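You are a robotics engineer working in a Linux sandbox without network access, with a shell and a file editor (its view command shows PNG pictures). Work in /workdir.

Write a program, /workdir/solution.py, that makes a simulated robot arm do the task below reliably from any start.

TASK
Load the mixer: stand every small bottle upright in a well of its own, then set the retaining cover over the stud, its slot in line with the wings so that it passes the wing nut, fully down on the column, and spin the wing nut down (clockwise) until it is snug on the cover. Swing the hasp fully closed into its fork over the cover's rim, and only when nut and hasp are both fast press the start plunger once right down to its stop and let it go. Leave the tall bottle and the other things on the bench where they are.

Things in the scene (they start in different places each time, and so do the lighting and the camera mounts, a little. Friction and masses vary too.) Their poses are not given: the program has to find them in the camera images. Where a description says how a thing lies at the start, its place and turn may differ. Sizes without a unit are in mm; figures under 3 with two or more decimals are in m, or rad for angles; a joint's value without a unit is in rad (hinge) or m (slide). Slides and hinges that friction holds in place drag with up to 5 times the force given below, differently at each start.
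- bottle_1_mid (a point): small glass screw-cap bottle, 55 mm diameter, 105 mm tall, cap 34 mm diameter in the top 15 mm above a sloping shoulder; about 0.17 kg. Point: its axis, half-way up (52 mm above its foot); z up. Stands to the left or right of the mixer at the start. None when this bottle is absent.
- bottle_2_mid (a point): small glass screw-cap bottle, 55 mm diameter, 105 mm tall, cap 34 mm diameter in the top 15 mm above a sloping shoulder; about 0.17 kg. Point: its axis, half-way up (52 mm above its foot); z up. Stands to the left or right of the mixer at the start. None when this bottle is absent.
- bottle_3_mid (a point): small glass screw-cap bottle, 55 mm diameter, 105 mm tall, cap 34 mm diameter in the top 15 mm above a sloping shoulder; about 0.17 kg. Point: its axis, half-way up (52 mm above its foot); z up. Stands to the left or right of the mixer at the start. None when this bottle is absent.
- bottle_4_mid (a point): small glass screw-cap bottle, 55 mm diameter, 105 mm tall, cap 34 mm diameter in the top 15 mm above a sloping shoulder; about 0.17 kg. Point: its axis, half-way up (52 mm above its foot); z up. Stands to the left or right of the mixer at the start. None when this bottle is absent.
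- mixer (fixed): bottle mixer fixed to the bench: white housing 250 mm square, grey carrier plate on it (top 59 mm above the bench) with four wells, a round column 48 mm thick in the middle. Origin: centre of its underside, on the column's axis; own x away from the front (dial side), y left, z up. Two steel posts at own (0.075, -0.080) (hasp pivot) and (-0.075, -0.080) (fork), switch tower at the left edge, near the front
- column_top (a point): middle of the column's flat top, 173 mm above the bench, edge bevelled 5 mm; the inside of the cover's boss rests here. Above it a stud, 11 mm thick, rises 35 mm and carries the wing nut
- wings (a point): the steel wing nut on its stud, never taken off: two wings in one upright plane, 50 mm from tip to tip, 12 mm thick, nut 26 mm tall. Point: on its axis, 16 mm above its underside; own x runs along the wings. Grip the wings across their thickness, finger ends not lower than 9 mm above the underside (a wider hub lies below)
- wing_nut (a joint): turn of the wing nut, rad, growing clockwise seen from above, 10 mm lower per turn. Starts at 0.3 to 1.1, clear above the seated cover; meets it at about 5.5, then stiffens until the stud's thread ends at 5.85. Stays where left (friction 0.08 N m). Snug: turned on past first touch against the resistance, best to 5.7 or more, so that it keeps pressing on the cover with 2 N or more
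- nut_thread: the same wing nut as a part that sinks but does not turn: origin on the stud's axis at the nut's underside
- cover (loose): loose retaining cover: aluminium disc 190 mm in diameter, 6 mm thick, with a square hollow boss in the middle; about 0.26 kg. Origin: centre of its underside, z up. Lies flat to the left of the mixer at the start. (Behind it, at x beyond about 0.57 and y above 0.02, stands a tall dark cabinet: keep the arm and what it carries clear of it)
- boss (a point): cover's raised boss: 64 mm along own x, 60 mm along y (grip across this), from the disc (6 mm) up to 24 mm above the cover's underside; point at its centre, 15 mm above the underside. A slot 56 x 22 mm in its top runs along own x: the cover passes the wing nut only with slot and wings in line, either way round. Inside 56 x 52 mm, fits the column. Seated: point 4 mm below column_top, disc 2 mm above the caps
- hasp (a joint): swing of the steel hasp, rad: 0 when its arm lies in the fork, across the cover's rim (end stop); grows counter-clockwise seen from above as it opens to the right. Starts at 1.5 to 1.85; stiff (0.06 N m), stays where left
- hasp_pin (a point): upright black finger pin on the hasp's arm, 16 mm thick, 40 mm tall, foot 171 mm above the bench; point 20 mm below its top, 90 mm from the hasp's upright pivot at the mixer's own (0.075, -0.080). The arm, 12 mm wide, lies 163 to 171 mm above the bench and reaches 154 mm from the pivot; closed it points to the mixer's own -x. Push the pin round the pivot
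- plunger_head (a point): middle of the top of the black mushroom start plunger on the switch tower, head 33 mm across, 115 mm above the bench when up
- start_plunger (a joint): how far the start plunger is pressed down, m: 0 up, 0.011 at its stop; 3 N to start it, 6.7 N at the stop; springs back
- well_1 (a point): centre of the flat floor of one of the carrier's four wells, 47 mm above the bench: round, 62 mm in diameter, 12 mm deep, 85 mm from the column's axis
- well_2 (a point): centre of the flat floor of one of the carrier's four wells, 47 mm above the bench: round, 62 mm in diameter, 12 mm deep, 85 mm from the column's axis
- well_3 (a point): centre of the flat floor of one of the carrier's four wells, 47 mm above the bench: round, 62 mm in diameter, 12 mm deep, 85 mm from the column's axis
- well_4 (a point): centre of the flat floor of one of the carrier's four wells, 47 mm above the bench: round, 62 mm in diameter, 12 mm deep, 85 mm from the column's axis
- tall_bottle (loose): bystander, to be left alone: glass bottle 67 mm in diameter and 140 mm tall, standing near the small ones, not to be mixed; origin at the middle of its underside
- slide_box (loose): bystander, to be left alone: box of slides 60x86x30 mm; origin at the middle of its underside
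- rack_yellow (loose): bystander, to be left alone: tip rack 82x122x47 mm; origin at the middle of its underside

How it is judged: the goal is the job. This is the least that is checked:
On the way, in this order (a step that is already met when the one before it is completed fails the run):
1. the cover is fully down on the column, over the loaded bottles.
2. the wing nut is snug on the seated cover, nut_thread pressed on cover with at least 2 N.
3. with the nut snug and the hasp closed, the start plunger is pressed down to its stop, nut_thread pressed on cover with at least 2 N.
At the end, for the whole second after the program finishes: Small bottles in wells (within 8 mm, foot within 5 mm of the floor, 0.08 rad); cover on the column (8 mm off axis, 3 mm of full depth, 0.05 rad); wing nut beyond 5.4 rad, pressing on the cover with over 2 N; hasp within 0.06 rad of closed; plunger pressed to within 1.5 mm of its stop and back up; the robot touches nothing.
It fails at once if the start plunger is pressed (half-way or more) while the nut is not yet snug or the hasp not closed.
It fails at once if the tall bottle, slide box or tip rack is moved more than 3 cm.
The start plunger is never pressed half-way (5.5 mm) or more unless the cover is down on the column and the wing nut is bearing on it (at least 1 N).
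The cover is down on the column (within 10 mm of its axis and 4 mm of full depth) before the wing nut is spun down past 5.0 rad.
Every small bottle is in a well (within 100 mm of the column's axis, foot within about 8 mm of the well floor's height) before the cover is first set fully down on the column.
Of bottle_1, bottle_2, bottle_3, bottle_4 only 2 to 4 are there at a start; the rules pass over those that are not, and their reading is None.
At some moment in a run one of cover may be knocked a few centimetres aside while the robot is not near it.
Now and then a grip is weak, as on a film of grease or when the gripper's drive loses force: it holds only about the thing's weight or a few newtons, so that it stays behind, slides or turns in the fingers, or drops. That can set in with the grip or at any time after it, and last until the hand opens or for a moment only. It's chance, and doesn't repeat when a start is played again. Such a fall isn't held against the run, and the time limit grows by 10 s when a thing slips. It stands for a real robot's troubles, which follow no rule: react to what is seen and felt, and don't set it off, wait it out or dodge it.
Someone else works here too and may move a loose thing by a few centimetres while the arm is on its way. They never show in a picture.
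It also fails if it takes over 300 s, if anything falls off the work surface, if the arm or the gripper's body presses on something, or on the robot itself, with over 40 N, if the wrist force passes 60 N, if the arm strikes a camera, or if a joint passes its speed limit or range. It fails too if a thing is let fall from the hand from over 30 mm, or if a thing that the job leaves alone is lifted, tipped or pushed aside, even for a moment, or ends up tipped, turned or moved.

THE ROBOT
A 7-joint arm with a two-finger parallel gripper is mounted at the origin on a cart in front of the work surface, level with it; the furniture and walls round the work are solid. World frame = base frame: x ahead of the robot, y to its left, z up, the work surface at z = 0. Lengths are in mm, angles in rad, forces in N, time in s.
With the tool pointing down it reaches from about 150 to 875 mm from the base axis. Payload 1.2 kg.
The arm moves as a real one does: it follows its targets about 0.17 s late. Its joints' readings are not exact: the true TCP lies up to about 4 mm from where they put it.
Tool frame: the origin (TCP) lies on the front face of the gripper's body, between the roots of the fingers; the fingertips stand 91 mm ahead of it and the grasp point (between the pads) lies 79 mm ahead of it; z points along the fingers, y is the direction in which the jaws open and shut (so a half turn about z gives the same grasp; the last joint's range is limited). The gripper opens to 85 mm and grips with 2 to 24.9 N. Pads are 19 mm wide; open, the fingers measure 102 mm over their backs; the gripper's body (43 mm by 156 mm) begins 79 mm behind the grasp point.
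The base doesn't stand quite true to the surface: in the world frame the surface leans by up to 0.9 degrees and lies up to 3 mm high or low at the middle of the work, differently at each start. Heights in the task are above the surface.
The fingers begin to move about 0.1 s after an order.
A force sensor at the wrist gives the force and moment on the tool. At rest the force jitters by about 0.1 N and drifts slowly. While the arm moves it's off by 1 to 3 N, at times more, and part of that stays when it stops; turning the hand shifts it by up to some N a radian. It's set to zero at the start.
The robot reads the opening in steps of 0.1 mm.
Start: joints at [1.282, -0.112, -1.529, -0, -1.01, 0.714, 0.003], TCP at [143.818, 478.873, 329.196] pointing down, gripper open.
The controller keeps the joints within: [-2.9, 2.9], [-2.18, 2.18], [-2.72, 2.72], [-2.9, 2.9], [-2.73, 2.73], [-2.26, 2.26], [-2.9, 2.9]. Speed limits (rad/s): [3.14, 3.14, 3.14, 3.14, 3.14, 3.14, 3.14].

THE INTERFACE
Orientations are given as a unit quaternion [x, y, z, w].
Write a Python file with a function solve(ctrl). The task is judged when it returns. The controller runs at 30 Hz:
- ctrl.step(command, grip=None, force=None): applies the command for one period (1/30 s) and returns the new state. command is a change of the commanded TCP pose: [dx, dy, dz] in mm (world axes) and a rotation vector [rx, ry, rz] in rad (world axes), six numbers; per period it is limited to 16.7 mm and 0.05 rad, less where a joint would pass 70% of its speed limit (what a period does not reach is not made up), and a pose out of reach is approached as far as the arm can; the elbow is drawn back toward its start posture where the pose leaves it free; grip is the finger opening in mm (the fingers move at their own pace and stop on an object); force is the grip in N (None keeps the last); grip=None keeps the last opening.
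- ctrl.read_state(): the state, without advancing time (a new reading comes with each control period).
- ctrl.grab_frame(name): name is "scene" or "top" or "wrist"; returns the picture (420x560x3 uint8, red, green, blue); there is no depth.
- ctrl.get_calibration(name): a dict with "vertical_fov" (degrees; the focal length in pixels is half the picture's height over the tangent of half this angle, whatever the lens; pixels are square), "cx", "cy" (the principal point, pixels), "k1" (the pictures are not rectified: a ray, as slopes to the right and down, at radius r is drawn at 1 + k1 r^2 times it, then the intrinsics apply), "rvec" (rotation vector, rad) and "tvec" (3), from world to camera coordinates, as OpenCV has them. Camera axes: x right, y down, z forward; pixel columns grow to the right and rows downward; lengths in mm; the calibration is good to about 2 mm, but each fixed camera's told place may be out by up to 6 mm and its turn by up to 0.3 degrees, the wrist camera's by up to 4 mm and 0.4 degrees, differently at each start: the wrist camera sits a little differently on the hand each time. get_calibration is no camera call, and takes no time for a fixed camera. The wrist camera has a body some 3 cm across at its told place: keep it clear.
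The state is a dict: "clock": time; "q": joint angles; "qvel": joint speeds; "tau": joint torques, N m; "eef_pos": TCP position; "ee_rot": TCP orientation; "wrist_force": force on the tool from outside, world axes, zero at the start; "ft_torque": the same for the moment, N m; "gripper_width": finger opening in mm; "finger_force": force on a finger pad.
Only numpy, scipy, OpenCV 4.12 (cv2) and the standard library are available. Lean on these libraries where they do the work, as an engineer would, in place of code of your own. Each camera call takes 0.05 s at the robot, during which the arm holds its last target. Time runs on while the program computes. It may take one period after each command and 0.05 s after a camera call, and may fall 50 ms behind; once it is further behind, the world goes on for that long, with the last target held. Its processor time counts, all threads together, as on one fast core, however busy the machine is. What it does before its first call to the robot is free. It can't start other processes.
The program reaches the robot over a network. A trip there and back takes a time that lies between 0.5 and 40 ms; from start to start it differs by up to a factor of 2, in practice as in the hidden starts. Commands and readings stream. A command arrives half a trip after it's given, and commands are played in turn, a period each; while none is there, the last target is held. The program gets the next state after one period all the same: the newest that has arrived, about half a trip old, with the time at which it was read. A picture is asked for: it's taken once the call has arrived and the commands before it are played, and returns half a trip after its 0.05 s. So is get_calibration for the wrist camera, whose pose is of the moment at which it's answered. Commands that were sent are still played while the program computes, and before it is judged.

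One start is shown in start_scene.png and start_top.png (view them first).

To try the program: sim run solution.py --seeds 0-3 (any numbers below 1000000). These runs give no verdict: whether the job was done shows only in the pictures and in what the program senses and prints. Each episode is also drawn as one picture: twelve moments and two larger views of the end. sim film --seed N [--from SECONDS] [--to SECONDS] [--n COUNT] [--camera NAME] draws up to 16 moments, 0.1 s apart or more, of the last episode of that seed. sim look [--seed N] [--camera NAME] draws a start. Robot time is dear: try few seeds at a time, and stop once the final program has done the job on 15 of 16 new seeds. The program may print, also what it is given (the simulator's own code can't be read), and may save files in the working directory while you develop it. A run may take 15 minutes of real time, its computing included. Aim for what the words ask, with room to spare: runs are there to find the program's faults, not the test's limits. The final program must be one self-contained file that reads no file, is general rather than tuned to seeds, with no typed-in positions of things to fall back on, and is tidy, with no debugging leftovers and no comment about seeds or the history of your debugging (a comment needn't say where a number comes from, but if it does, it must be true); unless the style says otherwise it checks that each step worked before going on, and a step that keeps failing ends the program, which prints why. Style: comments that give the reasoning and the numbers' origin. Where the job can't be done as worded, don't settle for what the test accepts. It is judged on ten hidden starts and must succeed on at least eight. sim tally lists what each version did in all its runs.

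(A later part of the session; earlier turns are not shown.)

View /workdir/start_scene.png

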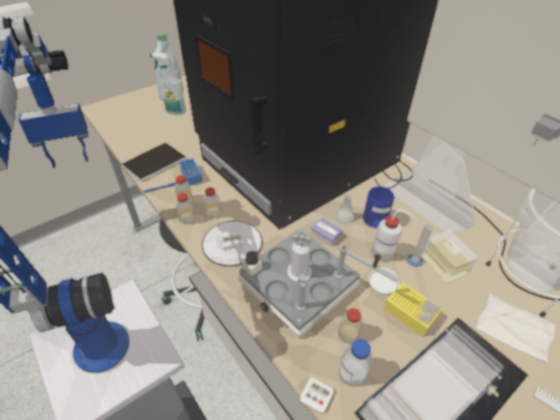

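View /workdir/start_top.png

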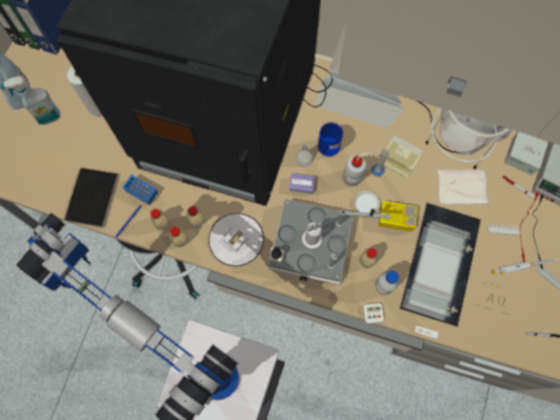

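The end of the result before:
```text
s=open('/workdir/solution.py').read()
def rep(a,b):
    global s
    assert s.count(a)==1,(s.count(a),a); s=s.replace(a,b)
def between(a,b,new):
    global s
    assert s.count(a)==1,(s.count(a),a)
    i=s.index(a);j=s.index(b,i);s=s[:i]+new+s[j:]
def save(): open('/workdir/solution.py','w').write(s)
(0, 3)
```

```bash
cd /workdir && python3 - <<'EOF'
import ast
t=ast.parse(open('solution.py').read())
for f in ast.walk(t):
    if isinstance(f,ast.FunctionDef):
        st={n.id for n in ast.walk(f) if isinstance(n,ast.Name) and isinstance(n.ctx,ast.Store)}|{a.arg for a in f.args.args}
        ld={n.id for n in ast.walk(f) if isinstance(n,ast.Name) and isinstance(n.ctx,ast.Load)}
        u=st-ld-{'_','self'}
        if u: print(f.name,u)
src=open('solution.py').read()
import re
for f in ast.walk(t):
    if isinstance(f,ast.FunctionDef) and len(re.findall(r'\b'+f.name+r'\b',src))<2: print('unused',f.name)
EOF
time sim run solution.py --seeds 100-102
```

```text
unused solve
seed 100: ran (146.42 s, 2.6 s of it while the program computed)
  peaks (forces smoothed over 0.04 s; joint_speed as a share of its limit): {'wrist_N': 25.32, 'joint_speed': 0.47}; upsets: ['cover knocked at 20.6 s']
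  printed:
      16.7 s  2 bottles, mixer at [ 530. -139.], hasp 1.71
      28.0 s  the hasp is swung to 0.90, clear of a bottle
      46.8 s  bottle 1 stands in its well
      66.0 s  bottle 2 stands in its well
      79.2 s  fitting the cover: the hand met something on its way
      95.3 s  fitting the cover: the hand met something on its way
     111.4 s  fitting the cover: the hand met something on its way
     127.5 s  fitting the cover: the hand met something on its way
     143.7 s  fitting the cover: the hand met something on its way
     145.1 s  stopping: fitting the cover failed 5 times; last: the hand met something on its way
seed 101: ran (126.35 s, 1.09 s of it while the program computed)
  peaks (forces smoothed over 0.04 s; joint_speed as a share of its limit): {'wrist_N': 14.67, 'joint_speed': 0.48}; upsets: ['cover knocked at 34.5 s']
  printed:
      16.7 s  2 bottles, mixer at [ 532. -147.], hasp 1.83
      35.5 s  bottle 1 stands in its well
      53.6 s  bottle 2 stands in its well
      80.3 s  the cover is down on the column
     103.1 s  the nut is at 5.85
     118.1 s  the hasp is at -0.03 by feel and -0.00 by sight
     125.0 s  the mixer is started
seed 102: ran (177.44 s, 1.7 s of it while the program computed)
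  peaks (forces smoothed over 0.04 s; joint_speed as a share of its limit): {'wrist_N': 14.78, 'joint_speed': 0.49}; upsets: ['bottle_1 was moved 26 mm at 18.9 s', 'cover knocked at 58.9 s']
  printed:
      17.0 s  4 bottles, mixer at [ 516. -139.], hasp 1.66
      25.8 s  the hasp is swung to 1.80, clear of a bottle
      47.0 s  bottle 1 stands in its well
      63.7 s  bottle 2 stands in its well
      84.8 s  bottle 3 stands in its well
     105.0 s  bottle 4 stands in its well
     136.1 s  the cover is down on the column
     154.4 s  the nut is at 5.84
     169.1 s  the hasp is at -0.02 by feel and 0.01 by sight
     176.1 s  the mixer is started
seed 100 drawn, picture: /workdir/pics/film_23_100.png
seed 101 drawn, picture: /workdir/pics/film_23_101.png
seed 102 drawn, picture: /workdir/pics/film_23_102.png
3 run

real	4m23.753s
user	0m0.033s
sys	0m0.004s
```

View /workdir/pics/film_23_100.png

```bash
cd /workdir && sim film --seed 100 --from 70 --to 81 --n 12; cat dev/rec.py dev/t8.py
```

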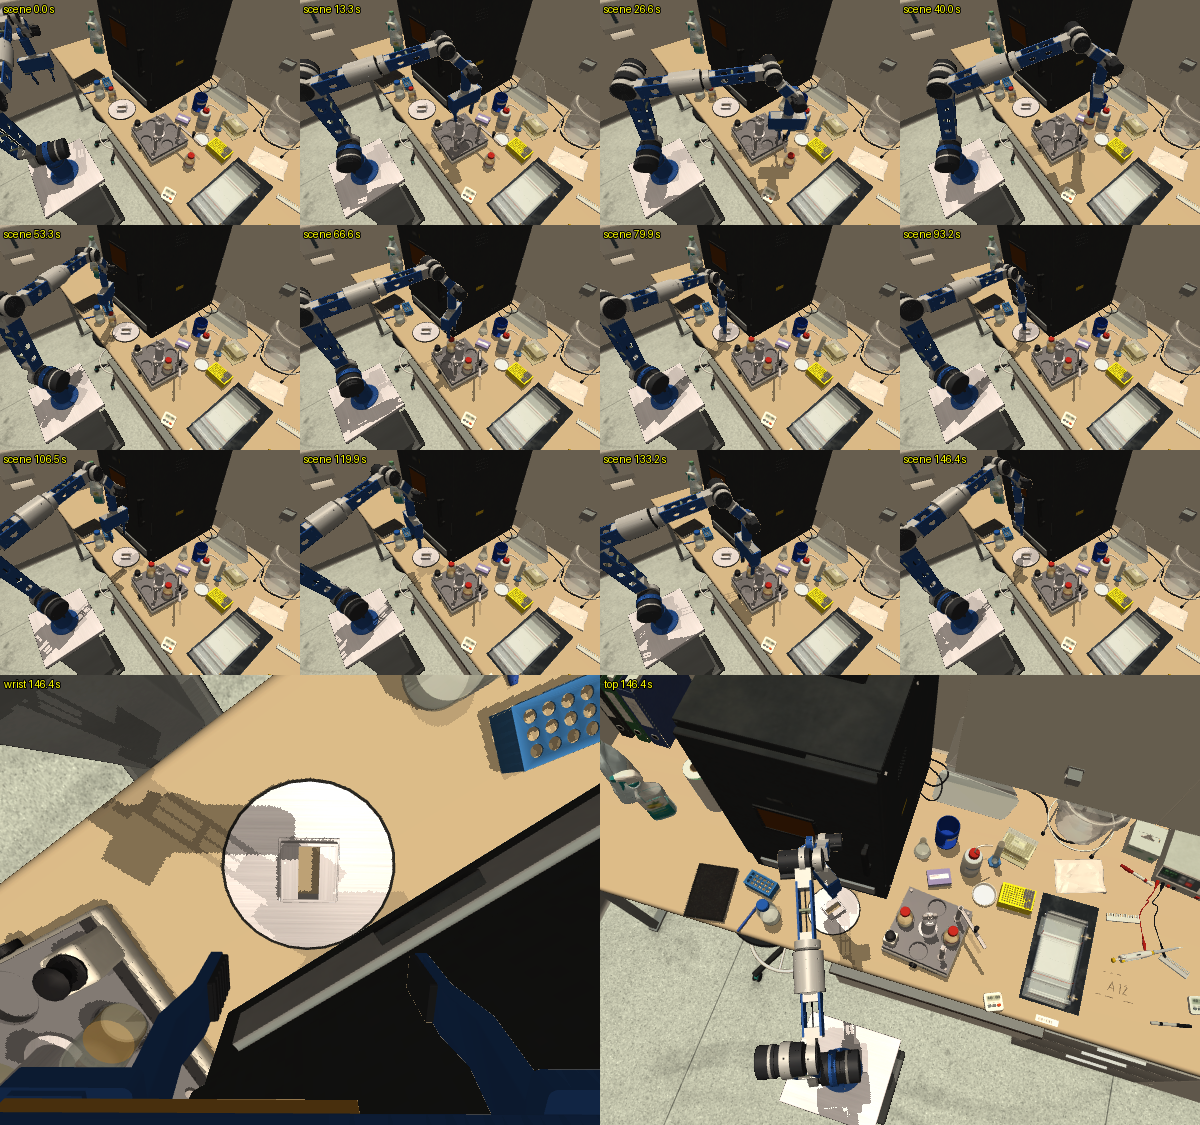

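```text
picture: /workdir/pics/part_4_100.png
import pickle,time,traceback,numpy as np,sys
sys.path.insert(0,'/workdir')
import solution
class C:
    def __init__(s,c): s.c=c;s.log=[];s.shots=[];s.job=None
    def step(s,cmd,**k):
        st=s.c.step(cmd,**k);s.log.append((s.job.arm.pose.copy(),k,st,s.job.arm.holding));return st
    def read_state(s): return s.c.read_state()
    def grab_frame(s,n): s.im=s.c.grab_frame(n);return s.im
    def get_calibration(s,n):
        c=s.c.get_calibration(n);a=s.job.arm
        s.shots.append(dict(n=n,im=s.im,c=c,st=a.state,frame=a.frame,mount=a.mount,lean=a.lean,finger=a.finger,pose=a.pose.copy(),shift=a.top_error,fn=sys._getframe(2).f_code.co_name+'/'+sys._getframe(3).f_code.co_name));return c
def solve(ctrl):
    np.set_printoptions(precision=3,suppress=True,linewidth=160)
    c=C(ctrl);job=c.job=solution.Job(c)
    try: job.run()
    except (solution.Failed,solution.Retry) as e: job.say('stopping: %s'%e)
    except Exception: print(traceback.format_exc())
    finally:
        f='data/r_%d.pkl'%int(time.time());print(f);pickle.dump((c.shots,c.log),open(f,'wb'))
from ld import *
sh,log=load();a,b,n=float(sys.argv[1]),float(sys.argv[2]),int(sys.argv[3])
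for l in log[::n]:
    s=l[2]
    if a<s['clock']<b: print('%.2f'%s['clock'],l[0],'q7 %.3f'%s['q'][6],s['eef_pos'],s['wrist_force'],'Mz %.3f'%s['ft_torque'][2],round(s['gripper_width'],1),round(s['finger_force'],1))
```

View /workdir/pics/part_4_100.png

```bash
cd /workdir && sim film --seed 100 --from 77 --to 80 --n 6 --camera wrist; sim film --seed 100 --from 77 --to 80 --n 4 --camera top
```

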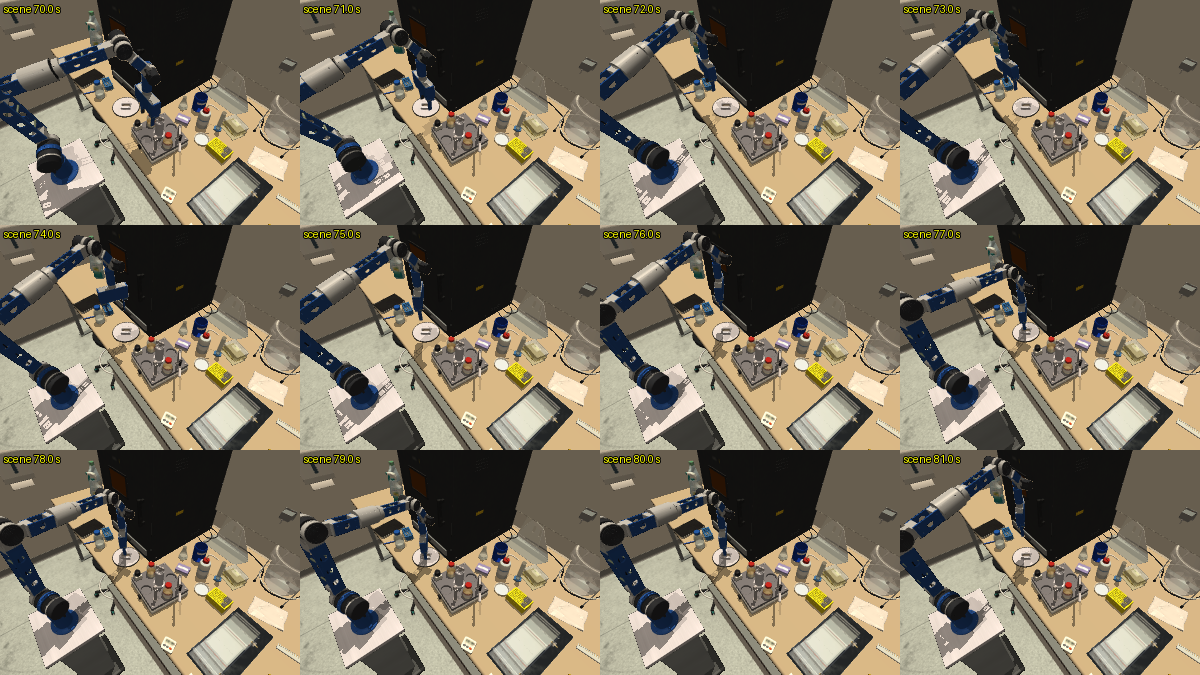

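```text
picture: /workdir/pics/part_5_100.png
picture: /workdir/pics/part_6_100.png
```

View /workdir/pics/part_5_100.png

View /workdir/pics/part_6_100.png

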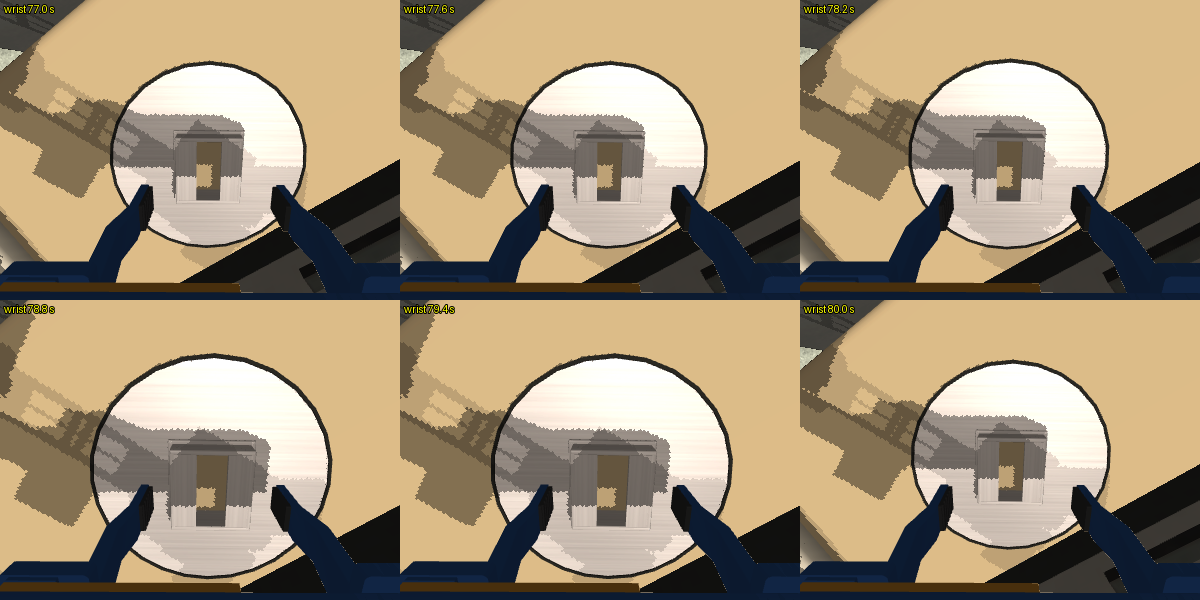

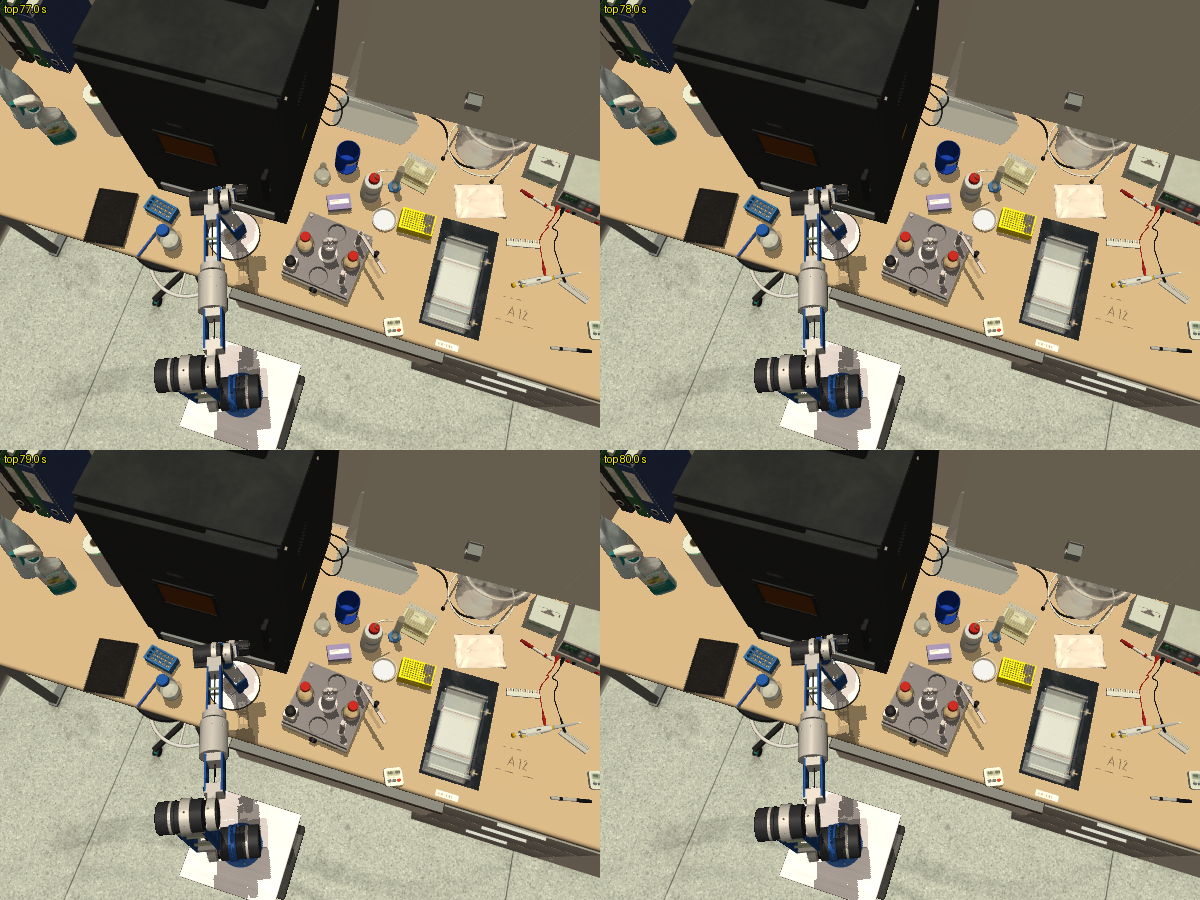

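```bash
cd /workdir/dev && cat ld.py sheet.py; ls -la ../data | tail -30
```

```text
import sys;sys.path[:0]=['dev','.']
from sheet import *;import glob,time
from solution import *
np.set_printoptions(precision=3,suppress=True,linewidth=170)
def load(i=-1): return pickle.load(open(sorted(glob.glob('data/r_*'))[i] if isinstance(i,int) else i,'rb'))
def pic(s,ref=None):
    r=ref or s;p=Picture(s['im'],s['c'])
    if s['n']=='wrist': p.tcp=s['st']['eef_pos'];p.pose=p.wrist_pose(r['frame'],r['mount'],r['lean'])
    else: p.pose=p.told@(r['shift'] if s['n']=='top' else np.eye(4))@r['frame']
    return p
def lab(s):
    im=s['im'].copy();cv2.putText(im,'%.1f %s'%(s['st']['clock'],s['fn']),(5,18),0,.55,(255,255,0),2);return im
import sys,pickle,cv2,numpy as np
def sheet(ims,cols=3,out='pics/z.png'):
    ims=list(ims)
    while len(ims)%cols: ims.append(ims[0]*0)
    cv2.imwrite(out,np.vstack([np.hstack(ims[i:i+cols]) for i in range(0,len(ims),cols)])[...,::-1])
def proj(c,P):
    f=210/np.tan(np.radians(c['vertical_fov'])/2)
    P=P@cv2.Rodrigues(c['rvec'])[0].T+c['tvec']
    u=P[...,:2]/P[...,2:];u=u*(1+c['k1']*(u**2).sum(-1,keepdims=True));return (u*f+[c['cx'],c['cy']])
def ortho(im,c,x,y,z,half,sc):
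    g=np.arange(half,-half,-1/sc);X,Y=np.meshgrid(x+g,y+g,indexing='ij')
    return cv2.remap(im,proj(c,np.stack([X,Y,0*X+z],-1)).astype(np.float32),None,cv2.INTER_CUBIC)
total 518596
drwxr-xr-x 2 agent agent     4096 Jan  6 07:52 .
drwxr-xr-x 5 agent agent     4096 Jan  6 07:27 ..
-rw-r--r-- 1 agent agent  2118260 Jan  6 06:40 p0_17651380.pkl
-rw-r--r-- 1 agent agent  2118260 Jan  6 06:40 p0_17652662.pkl
-rw-r--r-- 1 agent agent 16114208 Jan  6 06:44 p1_17890351.pkl
-rw-r--r-- 1 agent agent   308807 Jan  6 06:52 p2.pkl
-rw-r--r-- 1 agent agent  5887129 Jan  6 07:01 r_1799218919.pkl
-rw-r--r-- 1 agent agent 24056207 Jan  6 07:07 r_1799219271.pkl
-rw-r--r-- 1 agent agent 35911032 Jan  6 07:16 r_1799219812.pkl
-rw-r--r-- 1 agent agent 39080980 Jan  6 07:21 r_1799220064.pkl
-rw-r--r-- 1 agent agent 45583001 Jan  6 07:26 r_1799220414.pkl
-rw-r--r-- 1 agent agent 33618136 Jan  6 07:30 r_1799220648.pkl
-rw-r--r-- 1 agent agent 38704176 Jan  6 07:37 r_1799221077.pkl
-rw-r--r-- 1 agent agent 25768378 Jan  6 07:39 r_1799221181.pkl
-rw-r--r-- 1 agent agent 31334755 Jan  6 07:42 r_1799221359.pkl
-rw-r--r-- 1 agent agent 25001534 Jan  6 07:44 r_1799221497.pkl
-rw-r--r-- 1 agent agent 25722349 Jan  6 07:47 r_1799221657.pkl
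-rw-r--r-- 1 agent agent 31192267 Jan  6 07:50 r_1799221836.pkl
-rw-r--r-- 1 agent agent 37024973 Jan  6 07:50 r_1799221859.pkl
-rw-r--r-- 1 agent agent 35694827 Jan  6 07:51 r_1799221863.pkl
-rw-r--r-- 1 agent agent 41685237 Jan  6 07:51 r_1799221888.pkl
-rw-r--r-- 1 agent agent 34048996 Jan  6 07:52 r_1799221957.pkl
```

```bash
cd /workdir && cat > dev/c1.py <<'EOF'
from ld import *
ims=[];keep=[]
for f in sorted(glob.glob('data/r_*'))[3:]:
    sh,log=load(f)
    for i,s in enumerate(sh):
        if s['n']!='wrist': continue
        P=np.array([[580,y,115] for y in range(120,330,20)],float)
        p=Picture(s['im'],s['c']);px=p.project(P)
        ok=((px[:,0]>0)&(px[:,0]<560)&(px[:,1]>0)&(px[:,1]<300)&(moved(p.pose,P)[:,2]>20)).mean()
        if ok>0.6 and s['st']['eef_pos'][1]>50:
            keep.append((f,i));im=np.clip(255*(s['im']/255.)**0.6,0,255).astype(np.uint8)
            cv2.putText(im,'%d eye %s'%(len(keep)-1,p.eye().round()),(5,18),0,.6,(255,0,0),2);ims.append(im)
print(len(keep));pickle.dump(keep,open('dev/keep.pkl','wb'))
sheet(ims[:12],3)
EOF
python3 dev/c1.py
```

View /workdir/pics/z.png

```text
4
```

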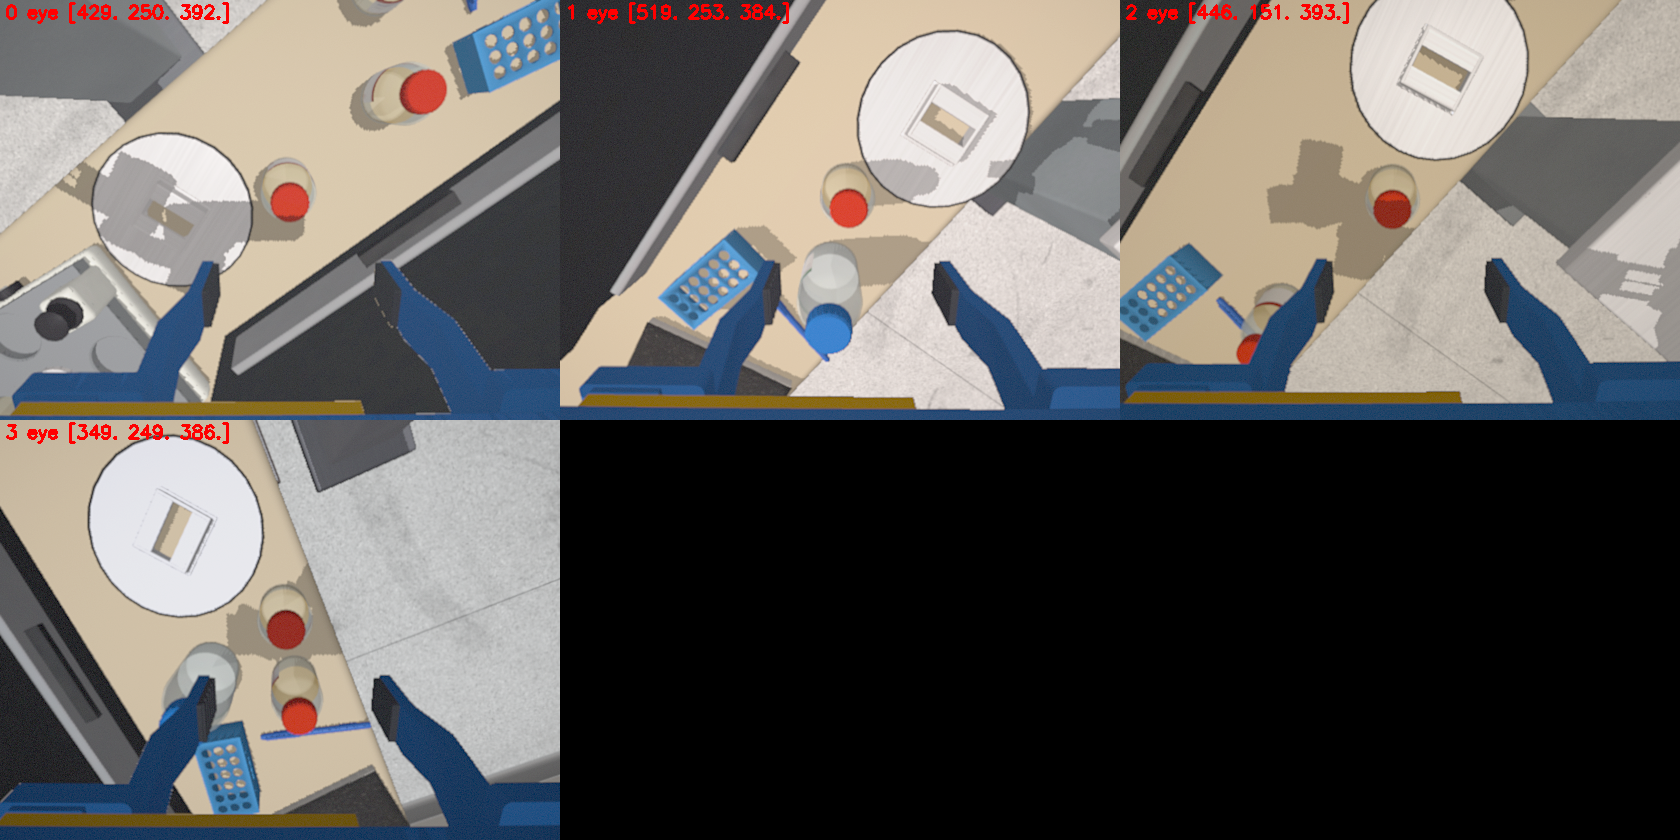

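```bash
cd /workdir && cat > dev/c2.py <<'EOF'
from ld import *
keep=pickle.load(open('dev/keep.pkl','rb'))
ims=[]
for f,i in keep:
    s=load(f)[0][i];p=Picture(s['im'],s['c'])
    row=[]
    for z in (90,120):
        g=make_grid((590,235),(70,200),0.5)
        im=p.plan(p.rgb,g,z);im=np.ascontiguousarray(np.clip(255*(im/255.)**0.5,0,255).astype(np.uint8)[::-1,::-1])
        for x in range(530,660,10):
            r=int((660-x)*2);cv2.line(im,(0,r),(15 if x%50 else 40,r),(255,0,0),1)
            if x%50==0: cv2.putText(im,str(x),(42,r+5),0,.45,(255,0,0),1)
        for y in range(50,440,50):
            c=int((435-y)*2);cv2.line(im,(c,270),(c,280),(255,0,0),1);cv2.putText(im,str(y),(c-12,268),0,.4,(255,0,0),1)
        cv2.putText(im,'z%d eye %s'%(z,p.eye().round()),(100,18),0,.5,(255,255,0),1)
        ims.append(im)
sheet(ims,2)
EOF
python3 dev/c2.py
```

View /workdir/pics/z.png

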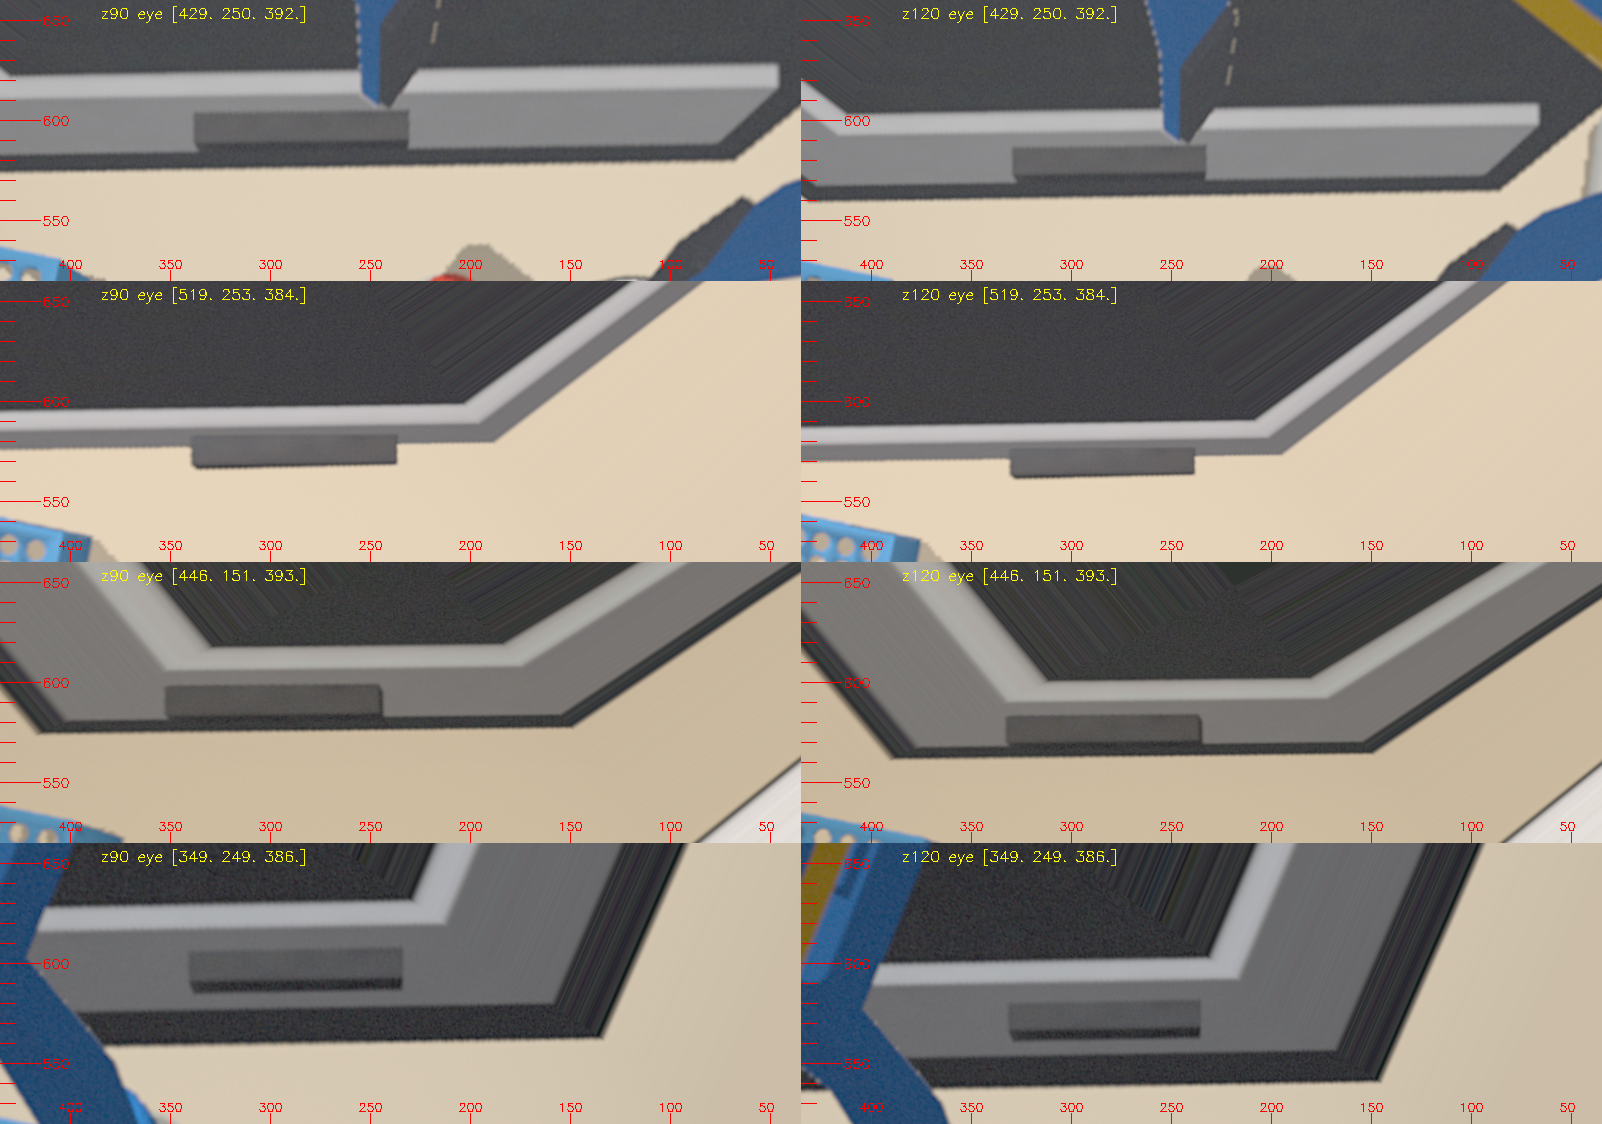

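```bash
cd /workdir && cat > dev/c2.py <<'EOF'
from ld import *
keep=pickle.load(open('dev/keep.pkl','rb'))
ims=[]
for f,i in keep:
    s=load(f)[0][i];p=pic(s);p.pose=p.pose@np.linalg.inv(s['frame'])
    print(f,s['finger'],s['frame'][:3,3],s['lean'])
    for z in (120,140):
        g=make_grid((590,235),(70,200),0.5)
        im=p.plan(p.rgb,g,z);im=np.ascontiguousarray(np.clip(255*(im/255.)**0.5,0,255).astype(np.uint8)[::-1,::-1])
        for x in range(530,660,10):
            r=int((660-x)*2);cv2.line(im,(280,r),(290 if x%50 else 320,r),(255,0,0),1)
            if x%50==0: cv2.putText(im,str(x),(322,r+5),0,.45,(255,0,0),1)
        for y in range(50,440,50):
            c=int((435-y)*2);cv2.line(im,(c,270),(c,280),(255,0,0),1);cv2.putText(im,str(y),(c-12,268),0,.4,(255,0,0),1)
        cv2.putText(im,'z%d eye %s'%(z,p.eye().round()),(100,18),0,.5,(255,255,0),1)
        ims.append(im)
sheet(ims,2)
# wrist pictures that see the door handle
ims=[]
for f in sorted(glob.glob('data/r_*'))[3:]:
    sh,log=load(f)
    for i,s in enumerate(sh):
        if s['n']!='wrist': continue
        p=pic(s);p.pose=p.pose@np.linalg.inv(s['frame'])
        P=np.array([[558,74,z] for z in (315,330,345,360)],float);px=p.project(P)
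        c=moved(p.pose,P)
        ok=((px[:,0]>0)&(px[:,0]<560)&(px[:,1]>0)&(px[:,1]<330)&(c[:,2]>20)&(distance(c[:,:2])/c[:,2]<1.2))
        if ok[0]:
            im=np.clip(255*(s['im']/255.)**0.5,0,255).astype(np.uint8)
            for z in (315,345):
                for q in p.project(circle((558,74),z,14,24)[0]): cv2.circle(im,tuple(q.astype(int)),1,(255,0,0),-1)
            cv2.putText(im,'%s eye %s'%(f[-8:],p.eye().round()),(5,18),0,.6,(255,0,0),2);ims.append(im)
print(len(ims))
if ims: sheet(ims[:9],3,'pics/z2.png')
EOF
python3 dev/c2.py
```

View /workdir/pics/z.png

```text
data/r_1799220064.pkl 91.31923728804117 [ 525.436 -148.441    4.319] [0.007 0.002]
data/r_1799221836.pkl 92.67920549210511 [ 515.362 -141.327   -0.631] [0.007 0.002]
data/r_1799221859.pkl 94.70411244770193 [ 531.558 -150.574    2.057] [0.006 0.003]
data/r_1799221888.pkl 91.18145930455387 [ 517.944 -128.93     5.665] [0.005 0.001]
0
```

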